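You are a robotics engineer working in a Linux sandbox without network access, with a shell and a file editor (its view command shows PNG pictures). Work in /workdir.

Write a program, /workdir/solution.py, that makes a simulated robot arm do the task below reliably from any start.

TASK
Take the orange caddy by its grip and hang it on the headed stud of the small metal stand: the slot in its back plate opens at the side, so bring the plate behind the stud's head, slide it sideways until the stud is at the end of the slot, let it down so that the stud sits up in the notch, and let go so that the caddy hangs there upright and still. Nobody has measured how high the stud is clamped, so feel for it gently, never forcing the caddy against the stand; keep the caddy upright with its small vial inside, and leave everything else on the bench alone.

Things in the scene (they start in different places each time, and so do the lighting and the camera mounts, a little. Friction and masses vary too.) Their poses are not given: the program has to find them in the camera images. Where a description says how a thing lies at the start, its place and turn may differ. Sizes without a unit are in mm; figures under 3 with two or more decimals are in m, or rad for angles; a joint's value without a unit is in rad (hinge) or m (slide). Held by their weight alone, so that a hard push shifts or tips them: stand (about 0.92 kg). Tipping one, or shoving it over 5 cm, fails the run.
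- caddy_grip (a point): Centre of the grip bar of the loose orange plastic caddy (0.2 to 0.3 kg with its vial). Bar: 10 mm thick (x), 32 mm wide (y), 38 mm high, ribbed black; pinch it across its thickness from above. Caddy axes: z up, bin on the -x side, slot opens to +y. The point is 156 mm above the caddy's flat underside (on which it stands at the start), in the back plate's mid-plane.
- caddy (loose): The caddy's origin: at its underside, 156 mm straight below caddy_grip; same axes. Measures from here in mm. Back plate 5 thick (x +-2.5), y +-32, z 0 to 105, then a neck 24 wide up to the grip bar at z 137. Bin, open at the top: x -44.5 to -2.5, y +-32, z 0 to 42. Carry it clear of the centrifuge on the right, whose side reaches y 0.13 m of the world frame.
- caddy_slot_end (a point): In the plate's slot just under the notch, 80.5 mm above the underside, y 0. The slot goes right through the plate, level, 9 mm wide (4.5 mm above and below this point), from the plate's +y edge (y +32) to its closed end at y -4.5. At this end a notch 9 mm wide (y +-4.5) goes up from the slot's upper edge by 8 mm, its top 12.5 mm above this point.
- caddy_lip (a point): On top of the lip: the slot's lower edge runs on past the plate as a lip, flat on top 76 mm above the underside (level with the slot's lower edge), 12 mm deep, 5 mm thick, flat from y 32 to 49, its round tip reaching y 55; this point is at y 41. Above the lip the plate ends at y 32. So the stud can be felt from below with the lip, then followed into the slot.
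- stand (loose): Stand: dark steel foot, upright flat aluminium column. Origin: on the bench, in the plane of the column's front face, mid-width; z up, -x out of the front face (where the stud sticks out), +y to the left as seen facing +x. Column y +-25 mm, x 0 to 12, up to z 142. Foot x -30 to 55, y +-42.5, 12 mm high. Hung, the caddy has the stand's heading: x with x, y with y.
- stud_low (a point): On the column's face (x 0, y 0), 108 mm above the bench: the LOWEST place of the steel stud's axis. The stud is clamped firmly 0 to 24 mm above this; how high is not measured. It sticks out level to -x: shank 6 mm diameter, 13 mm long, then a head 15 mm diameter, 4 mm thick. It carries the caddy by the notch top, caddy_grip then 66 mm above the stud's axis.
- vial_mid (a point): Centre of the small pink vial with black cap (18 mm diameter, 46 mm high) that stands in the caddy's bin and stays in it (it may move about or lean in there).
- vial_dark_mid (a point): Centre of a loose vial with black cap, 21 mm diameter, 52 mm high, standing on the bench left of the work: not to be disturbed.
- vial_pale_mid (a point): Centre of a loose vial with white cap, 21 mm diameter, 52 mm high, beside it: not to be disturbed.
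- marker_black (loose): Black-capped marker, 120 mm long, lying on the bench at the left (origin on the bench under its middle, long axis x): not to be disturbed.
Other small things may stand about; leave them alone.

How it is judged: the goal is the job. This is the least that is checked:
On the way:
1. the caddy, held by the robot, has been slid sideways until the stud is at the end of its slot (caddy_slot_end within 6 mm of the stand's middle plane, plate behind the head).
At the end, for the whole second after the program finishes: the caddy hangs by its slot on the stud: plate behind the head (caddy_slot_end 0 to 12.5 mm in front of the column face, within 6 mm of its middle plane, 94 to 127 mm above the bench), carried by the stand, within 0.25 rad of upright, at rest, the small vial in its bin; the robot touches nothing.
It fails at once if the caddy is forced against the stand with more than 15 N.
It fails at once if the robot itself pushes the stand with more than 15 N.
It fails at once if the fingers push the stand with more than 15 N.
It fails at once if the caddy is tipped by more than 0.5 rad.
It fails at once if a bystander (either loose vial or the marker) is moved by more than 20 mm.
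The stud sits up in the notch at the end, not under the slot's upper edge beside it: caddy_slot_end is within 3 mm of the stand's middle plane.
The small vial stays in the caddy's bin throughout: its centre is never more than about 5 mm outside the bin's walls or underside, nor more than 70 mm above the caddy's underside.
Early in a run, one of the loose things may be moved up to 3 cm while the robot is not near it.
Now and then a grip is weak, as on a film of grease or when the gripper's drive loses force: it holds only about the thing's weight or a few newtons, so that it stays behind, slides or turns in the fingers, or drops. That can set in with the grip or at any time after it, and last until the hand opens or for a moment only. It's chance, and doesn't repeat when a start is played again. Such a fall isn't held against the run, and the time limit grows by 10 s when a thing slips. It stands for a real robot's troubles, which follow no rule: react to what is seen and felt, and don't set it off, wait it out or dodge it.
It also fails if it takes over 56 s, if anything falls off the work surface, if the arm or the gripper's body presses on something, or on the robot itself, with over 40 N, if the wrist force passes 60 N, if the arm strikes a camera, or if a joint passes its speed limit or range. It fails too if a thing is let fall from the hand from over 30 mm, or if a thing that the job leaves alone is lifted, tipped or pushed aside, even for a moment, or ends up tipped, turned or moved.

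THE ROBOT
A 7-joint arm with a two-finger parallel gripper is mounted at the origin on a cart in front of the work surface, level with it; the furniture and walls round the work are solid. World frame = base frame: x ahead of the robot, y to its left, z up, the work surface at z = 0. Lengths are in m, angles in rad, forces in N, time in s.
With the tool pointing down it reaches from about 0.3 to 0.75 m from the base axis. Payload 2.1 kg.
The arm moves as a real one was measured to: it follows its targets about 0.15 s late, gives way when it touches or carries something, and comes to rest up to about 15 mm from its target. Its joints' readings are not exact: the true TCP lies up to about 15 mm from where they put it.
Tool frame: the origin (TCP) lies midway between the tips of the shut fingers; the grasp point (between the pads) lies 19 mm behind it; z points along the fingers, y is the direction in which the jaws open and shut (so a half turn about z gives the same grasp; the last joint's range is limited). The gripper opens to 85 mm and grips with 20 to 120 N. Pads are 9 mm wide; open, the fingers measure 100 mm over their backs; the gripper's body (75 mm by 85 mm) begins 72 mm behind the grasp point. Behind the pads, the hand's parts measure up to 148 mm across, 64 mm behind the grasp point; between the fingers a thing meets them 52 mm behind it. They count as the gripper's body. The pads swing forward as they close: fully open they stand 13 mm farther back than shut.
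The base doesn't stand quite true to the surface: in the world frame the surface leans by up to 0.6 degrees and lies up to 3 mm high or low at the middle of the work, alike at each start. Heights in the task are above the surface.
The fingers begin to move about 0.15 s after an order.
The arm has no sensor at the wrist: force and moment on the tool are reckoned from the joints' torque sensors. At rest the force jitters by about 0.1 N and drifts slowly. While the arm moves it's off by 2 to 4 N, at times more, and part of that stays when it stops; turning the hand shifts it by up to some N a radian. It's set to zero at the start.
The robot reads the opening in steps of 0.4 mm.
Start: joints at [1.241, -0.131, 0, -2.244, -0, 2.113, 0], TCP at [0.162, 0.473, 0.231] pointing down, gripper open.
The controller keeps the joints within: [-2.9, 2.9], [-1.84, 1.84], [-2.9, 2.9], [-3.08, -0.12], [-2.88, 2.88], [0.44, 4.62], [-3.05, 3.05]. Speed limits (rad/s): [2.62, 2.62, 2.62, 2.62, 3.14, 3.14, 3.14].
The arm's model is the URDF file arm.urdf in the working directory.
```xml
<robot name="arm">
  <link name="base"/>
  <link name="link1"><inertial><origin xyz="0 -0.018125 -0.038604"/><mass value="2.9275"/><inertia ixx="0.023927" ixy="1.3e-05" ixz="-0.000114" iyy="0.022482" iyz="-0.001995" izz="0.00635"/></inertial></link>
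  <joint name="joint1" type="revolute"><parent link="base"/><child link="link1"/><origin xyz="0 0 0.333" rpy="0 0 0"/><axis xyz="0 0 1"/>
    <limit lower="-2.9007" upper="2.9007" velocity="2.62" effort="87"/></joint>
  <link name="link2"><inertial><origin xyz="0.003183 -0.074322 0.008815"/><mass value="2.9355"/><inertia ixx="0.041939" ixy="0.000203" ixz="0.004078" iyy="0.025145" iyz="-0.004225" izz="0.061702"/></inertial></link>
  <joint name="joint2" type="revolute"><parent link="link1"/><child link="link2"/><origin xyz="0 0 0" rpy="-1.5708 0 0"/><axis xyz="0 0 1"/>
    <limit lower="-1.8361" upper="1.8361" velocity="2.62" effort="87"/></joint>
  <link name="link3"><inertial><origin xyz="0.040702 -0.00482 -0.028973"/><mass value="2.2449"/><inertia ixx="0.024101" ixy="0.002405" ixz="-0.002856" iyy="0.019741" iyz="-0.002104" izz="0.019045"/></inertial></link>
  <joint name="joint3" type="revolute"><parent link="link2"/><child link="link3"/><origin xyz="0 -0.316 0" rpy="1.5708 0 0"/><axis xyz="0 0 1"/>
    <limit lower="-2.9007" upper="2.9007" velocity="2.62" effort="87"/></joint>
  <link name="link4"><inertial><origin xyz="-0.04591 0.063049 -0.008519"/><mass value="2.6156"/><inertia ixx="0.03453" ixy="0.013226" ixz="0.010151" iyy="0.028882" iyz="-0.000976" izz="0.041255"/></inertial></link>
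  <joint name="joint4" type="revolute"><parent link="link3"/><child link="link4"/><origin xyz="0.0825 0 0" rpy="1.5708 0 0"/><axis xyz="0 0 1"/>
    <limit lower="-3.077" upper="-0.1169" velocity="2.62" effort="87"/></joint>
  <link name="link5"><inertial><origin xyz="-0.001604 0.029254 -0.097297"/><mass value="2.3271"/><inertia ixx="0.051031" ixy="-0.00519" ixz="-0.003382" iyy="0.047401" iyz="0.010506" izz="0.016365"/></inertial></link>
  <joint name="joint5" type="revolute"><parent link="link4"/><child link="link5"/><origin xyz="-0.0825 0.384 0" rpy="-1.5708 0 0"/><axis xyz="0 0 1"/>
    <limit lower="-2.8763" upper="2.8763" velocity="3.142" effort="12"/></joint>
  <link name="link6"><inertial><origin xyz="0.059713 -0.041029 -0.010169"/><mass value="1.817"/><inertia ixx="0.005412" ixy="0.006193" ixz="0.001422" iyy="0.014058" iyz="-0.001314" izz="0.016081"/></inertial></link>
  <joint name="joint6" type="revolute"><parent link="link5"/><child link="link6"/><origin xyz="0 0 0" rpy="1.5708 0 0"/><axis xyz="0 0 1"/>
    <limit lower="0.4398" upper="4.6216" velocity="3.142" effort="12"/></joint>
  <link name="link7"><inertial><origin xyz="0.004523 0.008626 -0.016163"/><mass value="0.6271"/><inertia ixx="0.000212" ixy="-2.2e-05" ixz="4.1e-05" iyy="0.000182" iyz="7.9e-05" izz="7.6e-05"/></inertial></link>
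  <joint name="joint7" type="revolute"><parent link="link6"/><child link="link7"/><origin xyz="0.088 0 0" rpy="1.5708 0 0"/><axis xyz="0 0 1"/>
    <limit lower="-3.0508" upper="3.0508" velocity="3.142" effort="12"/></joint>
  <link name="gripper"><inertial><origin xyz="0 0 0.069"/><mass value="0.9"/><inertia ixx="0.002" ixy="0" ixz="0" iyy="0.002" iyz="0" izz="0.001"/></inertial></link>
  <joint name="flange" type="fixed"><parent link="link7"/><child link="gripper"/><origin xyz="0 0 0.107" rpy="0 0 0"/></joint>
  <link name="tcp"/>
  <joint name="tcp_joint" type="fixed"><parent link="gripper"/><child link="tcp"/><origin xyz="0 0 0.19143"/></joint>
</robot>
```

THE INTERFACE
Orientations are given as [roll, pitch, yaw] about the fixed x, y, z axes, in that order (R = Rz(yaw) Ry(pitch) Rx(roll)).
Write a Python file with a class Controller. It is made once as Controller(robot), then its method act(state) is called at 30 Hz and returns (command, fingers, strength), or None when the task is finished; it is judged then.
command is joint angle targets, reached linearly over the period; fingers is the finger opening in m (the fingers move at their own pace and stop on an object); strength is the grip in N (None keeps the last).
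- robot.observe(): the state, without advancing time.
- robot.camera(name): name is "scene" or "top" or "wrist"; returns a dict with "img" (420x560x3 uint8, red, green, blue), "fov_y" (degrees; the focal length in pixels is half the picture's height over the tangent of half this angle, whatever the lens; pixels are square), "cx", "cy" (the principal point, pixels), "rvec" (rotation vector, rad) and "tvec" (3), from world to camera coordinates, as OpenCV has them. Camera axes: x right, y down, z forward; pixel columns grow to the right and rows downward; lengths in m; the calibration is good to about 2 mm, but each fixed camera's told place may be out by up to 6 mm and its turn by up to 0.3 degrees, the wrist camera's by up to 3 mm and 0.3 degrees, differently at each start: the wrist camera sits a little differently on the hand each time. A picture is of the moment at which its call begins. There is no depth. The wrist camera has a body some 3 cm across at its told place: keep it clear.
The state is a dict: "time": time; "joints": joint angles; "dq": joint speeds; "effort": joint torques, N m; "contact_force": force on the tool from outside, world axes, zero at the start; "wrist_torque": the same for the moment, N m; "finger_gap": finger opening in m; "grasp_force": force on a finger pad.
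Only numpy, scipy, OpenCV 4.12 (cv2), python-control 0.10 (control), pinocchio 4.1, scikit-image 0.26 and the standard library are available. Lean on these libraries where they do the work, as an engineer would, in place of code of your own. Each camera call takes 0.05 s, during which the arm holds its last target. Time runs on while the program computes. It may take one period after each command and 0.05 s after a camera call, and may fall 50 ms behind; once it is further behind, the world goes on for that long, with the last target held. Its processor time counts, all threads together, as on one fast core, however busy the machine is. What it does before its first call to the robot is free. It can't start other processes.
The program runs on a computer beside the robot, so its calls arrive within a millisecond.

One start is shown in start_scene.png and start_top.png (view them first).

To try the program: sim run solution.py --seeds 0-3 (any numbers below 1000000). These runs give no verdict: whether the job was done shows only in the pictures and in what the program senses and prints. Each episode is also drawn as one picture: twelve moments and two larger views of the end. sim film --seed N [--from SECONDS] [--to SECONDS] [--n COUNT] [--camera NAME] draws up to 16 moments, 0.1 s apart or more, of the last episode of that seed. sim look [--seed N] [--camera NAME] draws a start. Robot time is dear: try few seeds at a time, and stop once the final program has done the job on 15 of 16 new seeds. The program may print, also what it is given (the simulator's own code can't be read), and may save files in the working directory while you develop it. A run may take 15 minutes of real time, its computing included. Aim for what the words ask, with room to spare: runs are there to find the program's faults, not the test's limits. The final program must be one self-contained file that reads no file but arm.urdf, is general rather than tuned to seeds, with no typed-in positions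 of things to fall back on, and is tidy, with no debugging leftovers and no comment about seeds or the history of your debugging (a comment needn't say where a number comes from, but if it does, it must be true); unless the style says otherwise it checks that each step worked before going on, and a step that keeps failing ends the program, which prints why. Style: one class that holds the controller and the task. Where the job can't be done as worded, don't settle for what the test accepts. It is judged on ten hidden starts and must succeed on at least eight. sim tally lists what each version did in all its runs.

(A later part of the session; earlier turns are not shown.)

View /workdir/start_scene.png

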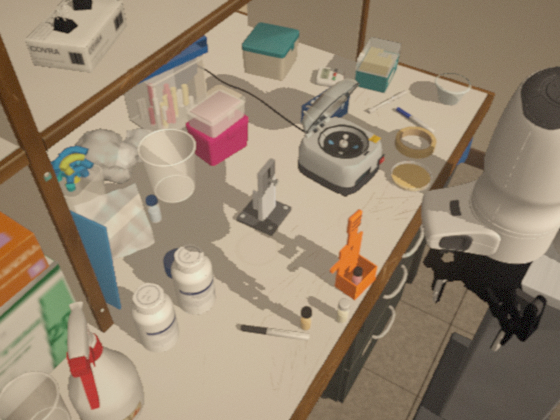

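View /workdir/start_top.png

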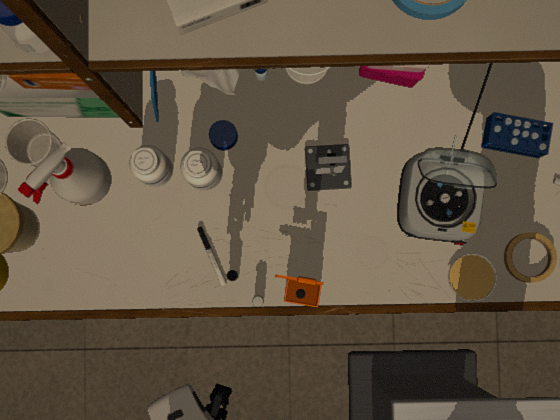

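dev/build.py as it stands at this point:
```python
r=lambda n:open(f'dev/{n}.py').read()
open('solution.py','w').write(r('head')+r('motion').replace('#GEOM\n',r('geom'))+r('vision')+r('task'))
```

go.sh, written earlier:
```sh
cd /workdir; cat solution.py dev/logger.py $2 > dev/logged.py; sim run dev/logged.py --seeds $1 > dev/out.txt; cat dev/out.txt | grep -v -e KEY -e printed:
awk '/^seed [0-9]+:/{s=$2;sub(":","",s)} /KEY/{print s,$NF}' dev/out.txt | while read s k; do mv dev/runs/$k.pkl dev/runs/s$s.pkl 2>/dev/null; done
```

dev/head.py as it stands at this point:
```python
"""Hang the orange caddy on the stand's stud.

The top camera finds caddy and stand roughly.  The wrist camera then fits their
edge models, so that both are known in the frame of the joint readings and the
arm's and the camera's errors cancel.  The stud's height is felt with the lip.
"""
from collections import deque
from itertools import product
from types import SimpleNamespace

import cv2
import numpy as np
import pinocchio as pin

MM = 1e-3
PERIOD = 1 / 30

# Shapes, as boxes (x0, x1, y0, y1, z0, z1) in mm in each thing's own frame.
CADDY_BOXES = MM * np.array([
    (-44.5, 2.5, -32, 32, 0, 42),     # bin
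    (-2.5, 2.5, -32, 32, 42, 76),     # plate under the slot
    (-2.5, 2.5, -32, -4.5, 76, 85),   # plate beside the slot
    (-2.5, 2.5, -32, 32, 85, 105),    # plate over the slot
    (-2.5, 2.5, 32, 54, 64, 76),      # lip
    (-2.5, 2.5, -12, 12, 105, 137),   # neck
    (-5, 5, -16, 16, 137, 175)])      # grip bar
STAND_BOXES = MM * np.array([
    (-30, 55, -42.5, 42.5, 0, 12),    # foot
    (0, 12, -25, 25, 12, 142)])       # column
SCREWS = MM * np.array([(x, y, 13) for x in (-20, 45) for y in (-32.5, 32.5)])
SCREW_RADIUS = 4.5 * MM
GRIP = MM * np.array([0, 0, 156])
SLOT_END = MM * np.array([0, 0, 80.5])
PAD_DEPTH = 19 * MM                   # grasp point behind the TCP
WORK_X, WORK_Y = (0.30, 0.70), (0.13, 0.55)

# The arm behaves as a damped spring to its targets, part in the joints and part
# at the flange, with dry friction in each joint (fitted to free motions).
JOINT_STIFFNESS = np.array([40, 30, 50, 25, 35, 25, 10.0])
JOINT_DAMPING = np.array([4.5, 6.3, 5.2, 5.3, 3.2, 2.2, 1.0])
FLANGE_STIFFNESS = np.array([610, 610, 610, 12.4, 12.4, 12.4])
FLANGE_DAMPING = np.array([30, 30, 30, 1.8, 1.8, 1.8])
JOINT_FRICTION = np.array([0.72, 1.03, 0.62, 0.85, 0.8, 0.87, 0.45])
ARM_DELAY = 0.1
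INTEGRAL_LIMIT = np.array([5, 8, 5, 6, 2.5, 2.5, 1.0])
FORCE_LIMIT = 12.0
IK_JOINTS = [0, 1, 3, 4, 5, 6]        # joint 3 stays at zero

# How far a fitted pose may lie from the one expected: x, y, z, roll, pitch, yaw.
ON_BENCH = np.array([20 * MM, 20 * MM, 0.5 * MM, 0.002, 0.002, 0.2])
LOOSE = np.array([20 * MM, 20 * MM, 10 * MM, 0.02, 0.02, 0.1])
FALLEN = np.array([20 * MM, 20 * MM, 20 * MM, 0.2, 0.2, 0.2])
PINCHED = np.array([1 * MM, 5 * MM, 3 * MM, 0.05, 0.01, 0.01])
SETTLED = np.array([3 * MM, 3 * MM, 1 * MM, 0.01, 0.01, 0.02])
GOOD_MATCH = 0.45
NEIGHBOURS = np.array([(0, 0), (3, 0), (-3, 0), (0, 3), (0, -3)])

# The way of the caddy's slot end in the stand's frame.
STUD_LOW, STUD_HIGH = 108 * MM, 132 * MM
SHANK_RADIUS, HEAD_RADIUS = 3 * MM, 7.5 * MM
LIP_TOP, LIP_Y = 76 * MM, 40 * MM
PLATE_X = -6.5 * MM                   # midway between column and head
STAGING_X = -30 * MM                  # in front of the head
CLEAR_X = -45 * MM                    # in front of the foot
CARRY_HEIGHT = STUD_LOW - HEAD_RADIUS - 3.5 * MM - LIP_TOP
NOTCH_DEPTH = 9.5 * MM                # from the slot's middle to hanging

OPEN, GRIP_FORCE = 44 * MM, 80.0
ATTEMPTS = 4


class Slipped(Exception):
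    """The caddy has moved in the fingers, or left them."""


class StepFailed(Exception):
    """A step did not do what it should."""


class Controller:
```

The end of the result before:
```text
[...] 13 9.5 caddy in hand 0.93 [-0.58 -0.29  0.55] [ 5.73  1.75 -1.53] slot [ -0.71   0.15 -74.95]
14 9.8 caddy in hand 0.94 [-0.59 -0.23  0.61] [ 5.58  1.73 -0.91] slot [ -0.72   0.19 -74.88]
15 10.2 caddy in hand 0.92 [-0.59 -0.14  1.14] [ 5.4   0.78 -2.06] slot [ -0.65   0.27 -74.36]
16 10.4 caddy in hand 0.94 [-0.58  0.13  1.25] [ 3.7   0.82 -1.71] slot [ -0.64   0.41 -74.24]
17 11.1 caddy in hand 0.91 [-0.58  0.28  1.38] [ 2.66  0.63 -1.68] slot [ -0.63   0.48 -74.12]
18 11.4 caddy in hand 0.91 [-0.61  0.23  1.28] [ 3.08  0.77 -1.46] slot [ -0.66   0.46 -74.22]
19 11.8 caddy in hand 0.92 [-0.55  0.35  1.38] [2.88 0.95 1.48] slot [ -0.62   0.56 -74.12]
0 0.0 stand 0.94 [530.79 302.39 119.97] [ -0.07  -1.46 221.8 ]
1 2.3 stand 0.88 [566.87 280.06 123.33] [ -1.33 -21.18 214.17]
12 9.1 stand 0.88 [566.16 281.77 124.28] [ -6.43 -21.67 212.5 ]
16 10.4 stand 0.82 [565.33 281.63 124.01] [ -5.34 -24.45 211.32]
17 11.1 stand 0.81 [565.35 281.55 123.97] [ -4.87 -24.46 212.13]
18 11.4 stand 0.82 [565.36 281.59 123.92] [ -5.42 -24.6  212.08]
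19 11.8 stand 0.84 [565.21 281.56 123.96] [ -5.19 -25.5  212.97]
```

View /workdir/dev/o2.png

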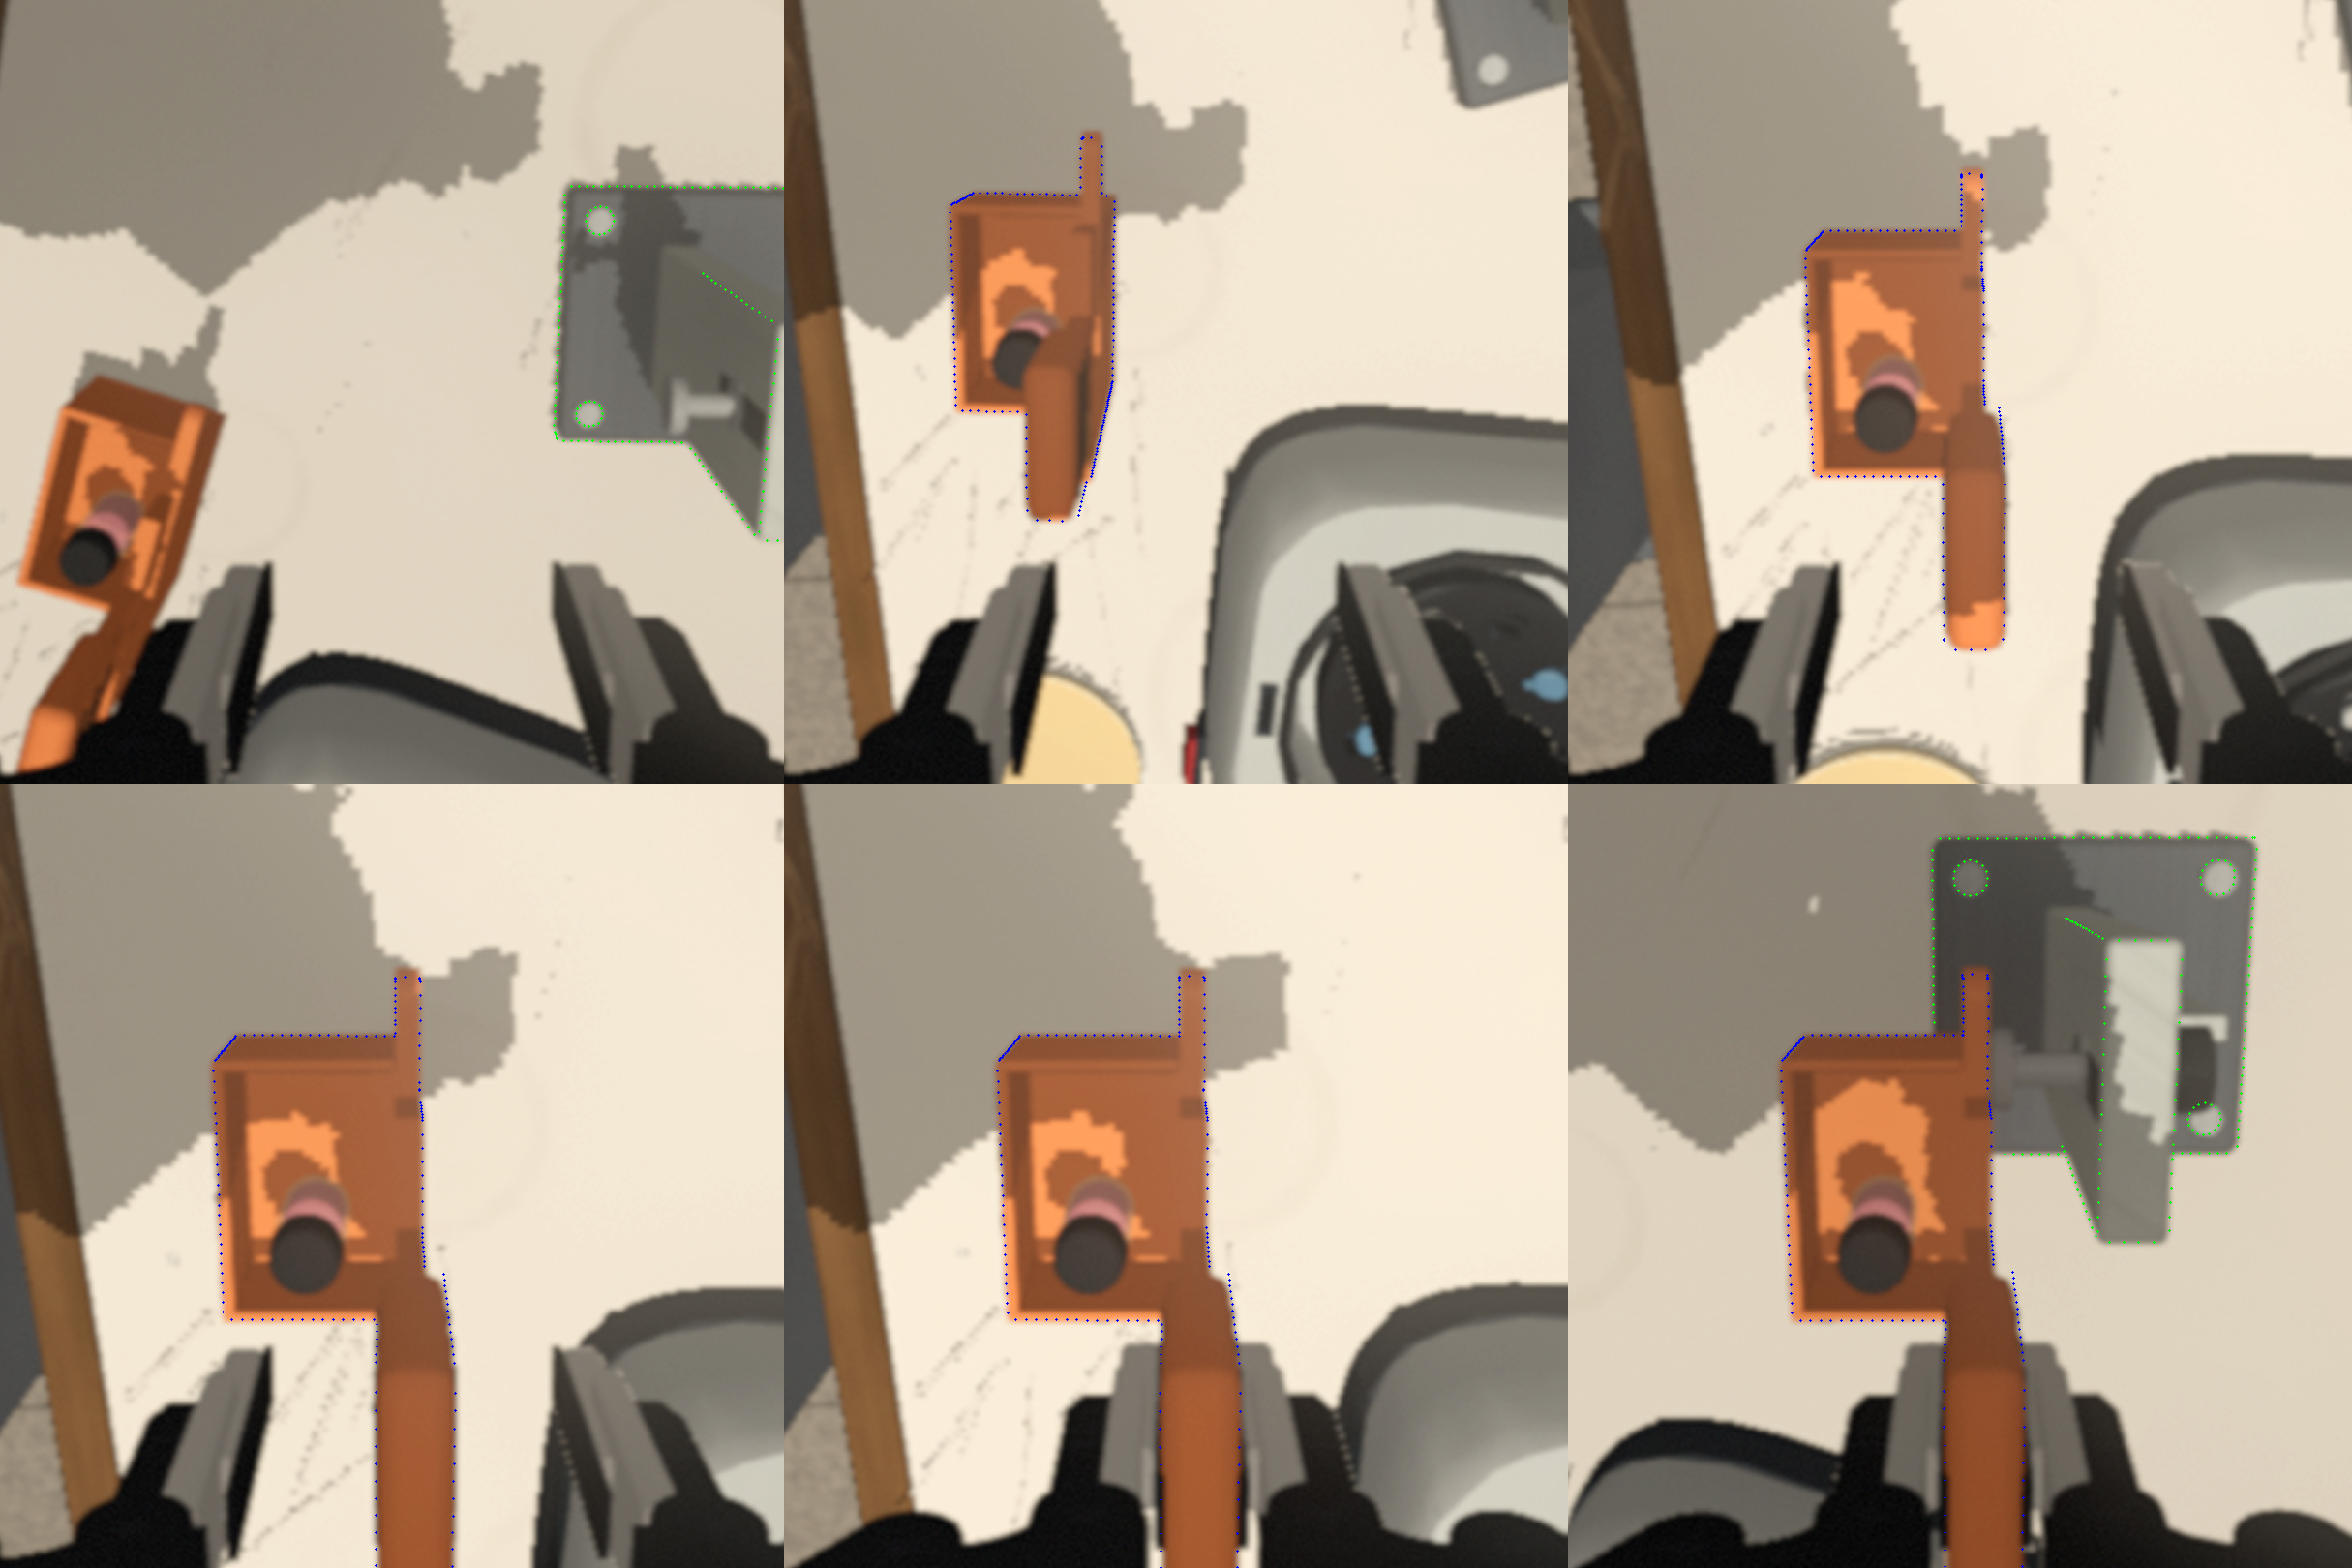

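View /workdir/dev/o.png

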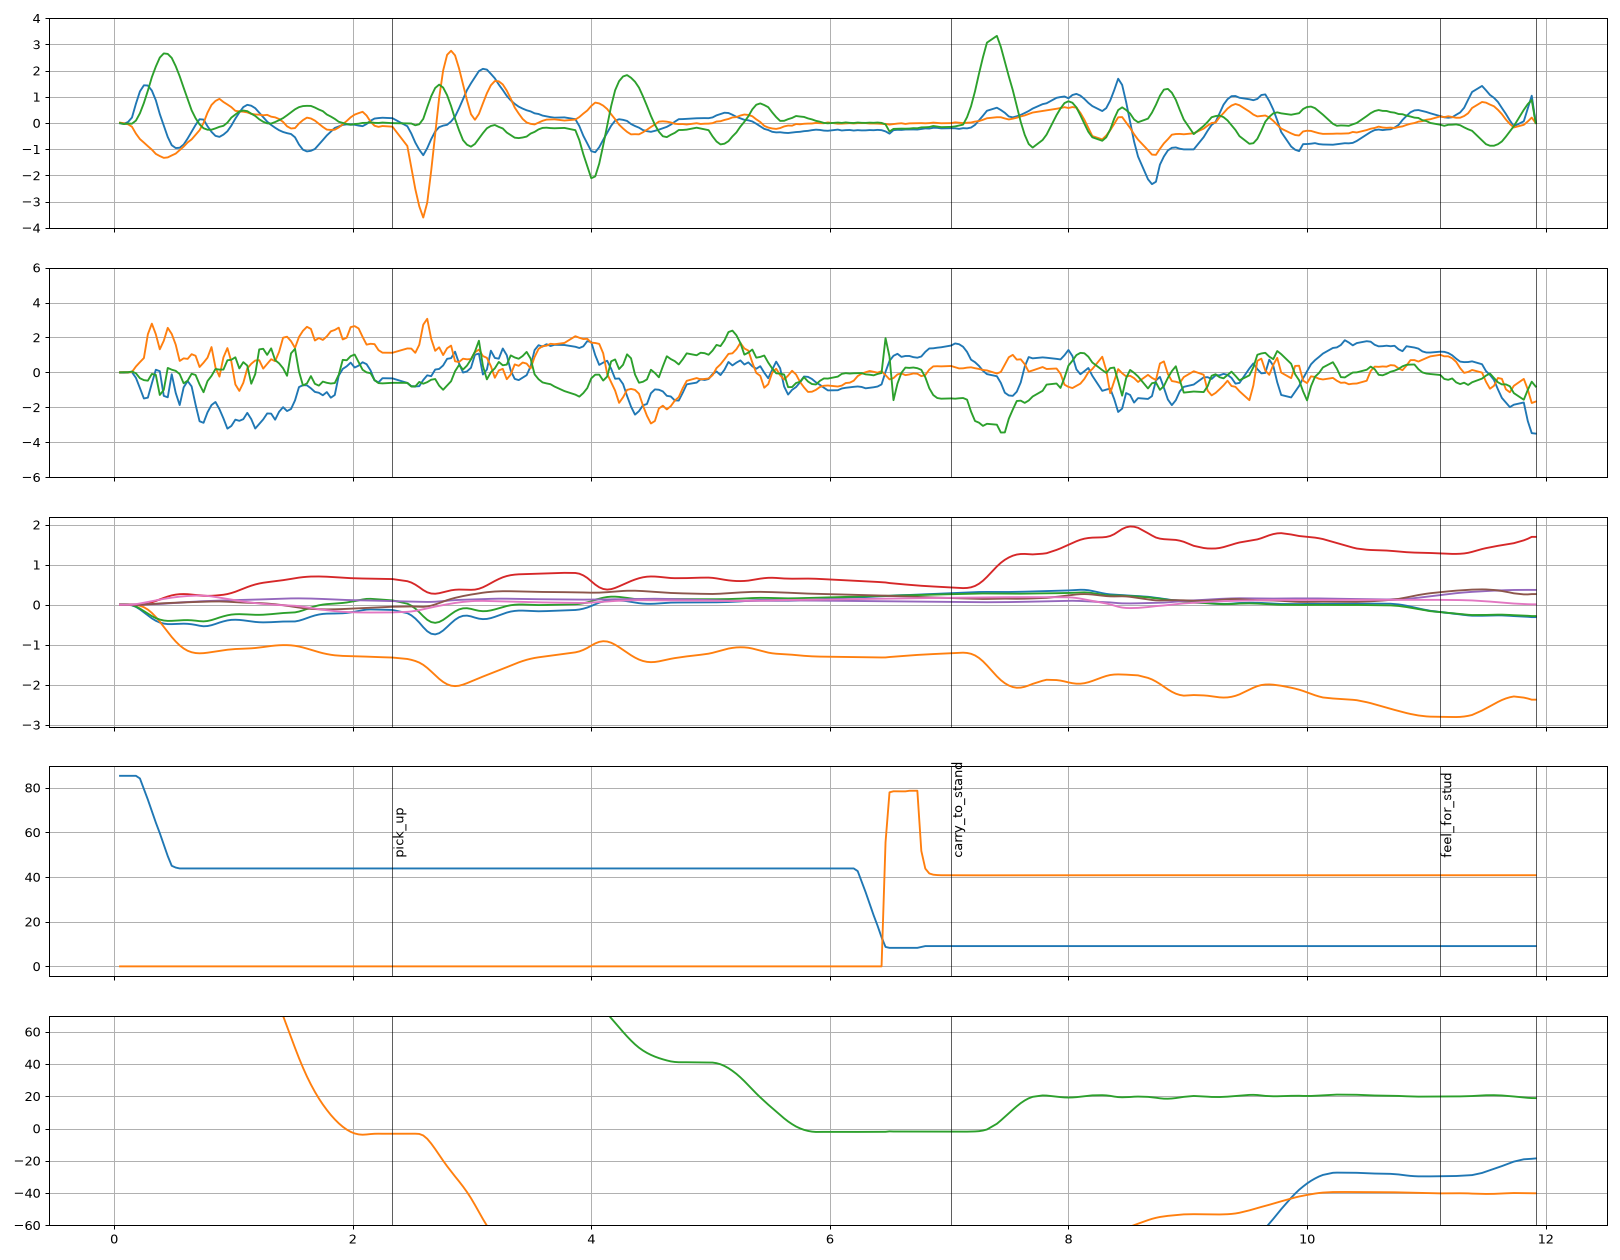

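```bash
cd /workdir; sed -i 's/LIP_TOP, LIP_Y = 76 \* MM, 40 \* MM/LIP_TOP, LIP_Y = 76 * MM, 44 * MM/; s/(-2.5, 2.5, 32, 54, 64, 76),      # lip/(-2.5, 2.5, 32, 55, 70, 76),      # lip, down to its tip/' dev/head.py; python dev/build.py; bash dev/go.sh 1-2; python dev/show.py 1 | tail -120
```

View /workdir/dev/o.png

View /workdir/dev/o2.png

```text
seed 1: ran (26.46 s, 0.29 s of it while the program computed)
  peaks (forces smoothed over 0.04 s; joint_speed as a share of its limit): {'wrist_N': 4.88, 'joint_speed': 0.44}
    15.3 s: stud felt 114.9 mm above the bench
    [-0.0001 -0.0004  0.0078]
    0.8866666666666667 [0.0001 0.0001 0.0101] [ 0.0023 -0.0402 -0.0109]
    0.8866666666666667 [0.0001 0.0001 0.0102] [ 0.002  -0.0403 -0.0113]
    0.8866666666666667 [0.0001 0.0002 0.0104] [ 0.0021 -0.0406 -0.0094]
    0.88 [0.0001 0.0002 0.0104] [ 0.0015 -0.0409 -0.0089]
    25.1 s: the caddy hangs on the stud
seed 2: ran (27.37 s, 0.17 s of it while the program computed)
  peaks (forces smoothed over 0.04 s; joint_speed as a share of its limit): {'wrist_N': 6.39, 'joint_speed': 0.45}
    16.1 s: stud felt 119.4 mm above the bench
    [-0.0001 -0.0002  0.0103]
    0.9 [0.0004 0.0013 0.0139] [-0.0015 -0.0411 -0.0088]
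    0.88125 [0.0004 0.0014 0.014 ] [-0.0011 -0.041  -0.0082]
    0.86875 [0.0004 0.0014 0.0141] [-0.0012 -0.041  -0.0075]
    0.89375 [0.0004 0.0013 0.014 ] [-0.001  -0.041  -0.0076]
    26.1 s: the caddy hangs on the stud
seed 1 drawn, picture: /workdir/pics/film_26_1.png
seed 2 drawn, picture: /workdir/pics/film_26_2.png
2 run
0 0.0 caddy in hand 0.84 [-333.09  182.65  -93.49] [   -2.81    -3.73 -2866.68] slot [-333.21  182.44 -168.98]
2 3.7 caddy in hand 0.94 [-28.01   7.3  -83.94] [ -4.25  -0.77 -26.09] slot [ -27.96    6.98 -159.44]
3 4.8 caddy in hand 0.91 [ -1.34   0.58 -42.88] [ 0.31 -4.09  3.24] slot [  -1.03    0.6  -118.38]
4 6.0 caddy in hand 0.93 [-0.71 -0.7  -0.67] [ 7.22  2.55 -3.09] slot [ -0.9   -0.16 -76.17]
5 6.9 caddy in hand 0.91 [-0.65 -0.48 -0.47] [ 5.87  2.37 -3.08] slot [ -0.83  -0.04 -75.97]
6 7.3 caddy in hand 0.90 [-0.64 -0.56 -0.52] [ 6.45  2.61 -2.71] slot [ -0.84  -0.08 -76.02]
7 7.7 caddy in hand 0.90 [-0.63 -0.75 -0.7 ] [ 7.65  2.7  -3.15] slot [ -0.84  -0.17 -76.2 ]
8 7.8 caddy in hand 0.91 [-0.66 -0.8  -0.69] [ 7.93  2.75 -3.19] slot [ -0.86  -0.2  -76.19]
9 8.2 caddy in hand 0.90 [-0.61 -0.72 -0.81] [ 7.49  2.69 -2.95] slot [ -0.82  -0.15 -76.31]
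10 8.5 caddy in hand 0.91 [-0.6  -0.55 -0.66] [ 6.61  2.88 -1.79] slot [ -0.82  -0.05 -76.16]
11 8.9 caddy in hand 0.90 [-0.65 -0.39 -0.48] [ 5.85  2.51 -1.4 ] slot [ -0.84   0.05 -75.97]
13 9.4 caddy in hand 0.90 [-0.65 -0.37 -0.53] [ 5.6   2.5  -1.06] slot [ -0.84   0.05 -76.03]
14 9.8 caddy in hand 0.91 [-0.61 -0.53 -0.49] [6.94 2.84 0.12] slot [ -0.83  -0.01 -75.99]
15 10.1 caddy in hand 0.91 [-0.63 -0.31 -0.07] [ 5.56  1.73 -2.88] slot [ -0.76   0.11 -75.57]
16 10.4 caddy in hand 0.91 [-0.63 -0.27 -0.01] [ 5.43  1.74 -3.  ] slot [ -0.76   0.14 -75.51]
17 11.0 caddy in hand 0.91 [-0.69 -0.31  0.25] [ 6.01  1.28 -3.29] slot [ -0.78   0.15 -75.25]
18 11.4 caddy in hand 0.90 [-0.67 -0.54  0.02] [ 7.46  1.63 -3.38] slot [ -0.79   0.02 -75.47]
19 11.7 caddy in hand 0.91 [-0.63 -0.11  0.09] [5.   1.94 0.01] slot [ -0.77   0.27 -75.41]
20 12.1 caddy in hand 0.86 [-0.63 -0.23  0.39] [ 6.22  1.35 -0.91] slot [ -0.73   0.24 -75.11]
21 12.5 caddy in hand 0.86 [-0.65 -0.06  0.18] [ 4.4   1.67 -0.27] slot [ -0.78   0.27 -75.32]
22 12.8 caddy in hand 0.85 [-0.64 -0.06  0.22] [ 4.37  1.54 -0.42] slot [ -0.75   0.27 -75.28]
23 13.1 caddy in hand 0.87 [-0.64 -0.02  0.28] [ 4.44  1.42 -0.6 ] slot [ -0.75   0.32 -75.22]
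24 13.5 caddy in hand 0.86 [-0.65 -0.33  0.2 ] [ 6.59  1.55 -0.47] slot [ -0.77   0.16 -75.3 ]
25 13.9 caddy in hand 0.87 [-0.64 -0.11  0.29] [ 5.18  1.46 -0.47] slot [ -0.75   0.28 -75.21]
26 14.3 caddy in hand 0.86 [-0.65 -0.07  0.24] [ 4.53  1.43 -0.66] slot [ -0.75   0.28 -75.25]
27 14.6 caddy in hand 0.85 [-0.63 -0.02  0.29] [ 4.37  1.44 -0.67] slot [ -0.73   0.31 -75.21]
28 15.0 caddy in hand 0.85 [-0.63 -0.05  0.23] [ 4.46  1.51 -0.72] slot [ -0.75   0.29 -75.27]
29 16.1 caddy in hand 0.85 [-0.61 -0.11  0.27] [ 5.39  1.61 -0.09] slot [ -0.73   0.3  -75.23]
30 16.4 caddy in hand 0.86 [-0.61 -0.25  0.24] [ 6.04  1.5  -0.54] slot [ -0.72   0.21 -75.26]
31 16.8 caddy in hand 0.89 [-0.64  0.02  0.33] [ 4.59  1.3  -0.28] slot [ -0.74   0.37 -75.17]
32 17.2 caddy in hand 0.88 [-0.64 -0.03  0.27] [4.96 1.32 0.1 ] slot [ -0.74   0.35 -75.23]
33 17.5 caddy in hand 0.90 [-0.62 -0.12  0.5 ] [ 5.9   0.92 -0.04] slot [ -0.69   0.33 -75.  ]
34 17.9 caddy in hand 0.90 [-0.64 -0.25  0.57] [ 7.16  0.83 -0.34] slot [ -0.71   0.29 -74.93]
35 18.2 caddy in hand 0.92 [-0.65 -0.02  0.67] [ 5.77  0.56 -0.74] slot [ -0.7    0.41 -74.83]
36 18.3 caddy in hand 0.91 [-0.61 -0.06  0.75] [ 5.94  0.6  -0.47] slot [ -0.65   0.39 -74.75]
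37 18.7 caddy in hand 0.91 [-0.61 -0.05  0.78] [ 5.87  0.45 -0.75] slot [ -0.64   0.39 -74.72]
38 19.1 caddy in hand 0.91 [-0.62  0.13  0.88] [ 5.24  0.38 -0.34] slot [ -0.65   0.52 -74.61]
39 19.4 caddy in hand 0.87 [-0.57  0.93  1.46] [ 0.73 -0.33  1.02] slot [ -0.55   0.98 -74.04]
40 19.6 caddy in hand 0.89 [-0.61  0.83  1.43] [ 0.96 -0.54  0.19] slot [ -0.57   0.9  -74.07]
41 19.9 caddy in hand 0.89 [-0.61  0.94  1.47] [ 0.41 -0.63  0.42] slot [ -0.56   0.97 -74.03]
42 20.3 caddy in hand 0.89 [-0.6   0.94  1.46] [ 0.05 -0.57 -0.07] slot [ -0.56   0.94 -74.04]
43 20.4 caddy in hand 0.89 [-0.63  1.04  1.5 ] [-0.3  -0.59 -0.25] slot [ -0.58   1.01 -74.  ]
44 20.8 caddy in hand 0.89 [-0.64  0.94  1.38] [ 0.12 -0.51 -0.44] slot [ -0.6    0.95 -74.12]
45 21.1 caddy in hand 0.90 [-0.63  1.09  1.42] [-0.93 -0.52 -0.58] slot [ -0.59   1.02 -74.08]
46 21.5 caddy in hand 0.90 [-0.6   0.95  1.52] [ 0.49 -0.68 -0.3 ] slot [ -0.55   0.98 -73.98]
47 21.8 caddy in hand 0.89 [-0.6   1.27  1.7 ] [-1.54 -0.43  0.3 ] slot [ -0.57   1.16 -73.8 ]
48 23.7 caddy in hand 0.89 [ -4.51   0.29 -45.21] [ 10.75 -39.21  -9.63] slot [  -1.55    1.08 -120.64]
49 24.0 caddy in hand 0.89 [ -4.5    0.22 -45.23] [ 10.05 -39.03  -9.99] slot [  -1.55    0.97 -120.67]
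50 24.4 caddy in hand 0.89 [ -4.43   0.19 -45.28] [ 10.05 -39.04  -9.99] slot [  -1.48    0.94 -120.72]
51 24.7 caddy in hand 0.88 [ -4.43   0.27 -45.11] [  9.8  -39.27 -10.05] slot [  -1.46    1.   -120.55]
0 0.0 stand 0.94 [530.79 302.39 119.97] [ -0.07  -1.46 221.8 ]
1 2.3 stand 0.88 [566.87 280.06 123.33] [ -1.33 -21.18 214.17]
12 9.0 stand 0.83 [566.24 281.67 124.11] [ -5.96 -21.47 213.8 ]
16 10.4 stand 0.84 [565.35 281.54 123.92] [ -5.67 -25.03 211.87]
17 11.0 stand 0.84 [565.41 281.54 123.81] [ -5.55 -24.58 212.63]
18 11.4 stand 0.83 [565.39 281.61 123.86] [ -5.78 -24.64 212.37]
19 11.7 stand 0.86 [565.22 281.57 124.02] [ -5.24 -25.71 213.84]
20 12.1 stand 0.89 [565.17 281.48 124.03] [ -5.49 -26.05 214.08]
21 12.5 stand 0.87 [565.   281.58 124.03] [ -5.75 -27.03 212.4 ]
22 12.8 stand 0.89 [565.03 281.53 124.02] [ -5.7  -27.02 213.07]
23 13.1 stand 0.88 [564.99 281.61 124.13] [ -6.12 -27.36 212.19]
24 13.5 stand 0.90 [565.03 281.53 123.94] [ -6.12 -27.2  211.81]
25 13.9 stand 0.86 [565.09 281.57 123.9 ] [ -6.28 -27.13 212.  ]
26 14.3 stand 0.88 [565.14 281.47 123.8 ] [ -6.23 -27.26 213.14]
27 14.6 stand 0.90 [565.17 281.35 123.75] [ -5.84 -27.37 213.95]
28 15.0 stand 0.89 [565.19 281.35 123.9 ] [ -6.29 -27.35 213.05]
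29 16.1 stand 0.89 [565.19 281.44 123.91] [ -6.61 -27.12 212.07]
30 16.4 stand 0.89 [565.18 281.43 123.94] [ -6.14 -27.19 212.69]
31 16.8 stand 0.88 [565.14 281.44 123.91] [ -6.29 -27.49 212.53]
32 17.2 stand 0.86 [565.11 281.39 124.08] [ -4.7  -27.4  214.41]
33 17.5 stand 0.84 [565.1  281.38 123.78] [ -5.31 -27.47 213.11]
34 17.9 stand 0.86 [565.12 281.24 123.73] [ -5.61 -27.54 213.26]
35 18.2 stand 0.88 [565.19 281.11 123.77] [ -4.69 -27.05 213.73]
36 18.3 stand 0.85 [565.13 281.25 123.79] [ -5.19 -27.24 212.75]
37 18.7 stand 0.86 [565.15 281.22 123.62] [ -5.28 -27.34 214.17]
38 19.1 stand 0.85 [565.11 281.25 123.83] [ -6.91 -27.07 213.62]
39 19.4 stand 0.80 [565.09 281.18 123.92] [ -6.17 -27.19 213.64]
40 19.6 stand 0.80 [565.1  281.09 123.82] [ -5.88 -27.15 214.59]
41 19.9 stand 0.77 [565.09 281.15 123.75] [ -6.08 -27.21 215.22]
42 20.3 stand 0.75 [565.08 281.02 123.66] [ -5.12 -27.82 213.58]
43 20.4 stand 0.75 [565.05 281.02 123.55] [ -5.13 -27.91 214.26]
44 20.8 stand 0.76 [565.1  281.04 123.53] [ -5.41 -27.52 213.94]
45 21.1 stand 0.77 [565.13 281.   123.49] [ -5.45 -27.44 213.44]
46 21.5 stand 0.74 [565.04 281.06 123.46] [ -5.26 -27.73 213.93]
47 21.8 stand 0.74 [565.06 281.03 123.27] [ -4.51 -27.26 213.22]
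48 23.7 stand 0.82 [565.51 280.36 123.52] [ -3.26 -27.8  213.11]
49 24.0 stand 0.82 [565.51 280.41 123.67] [ -3.52 -27.64 213.18]
50 24.4 stand 0.83 [565.51 280.48 123.78] [ -3.64 -27.19 212.21]
51 24.7 stand 0.82 [565.51 280.49 123.86] [ -3.3  -27.11 211.88]
```

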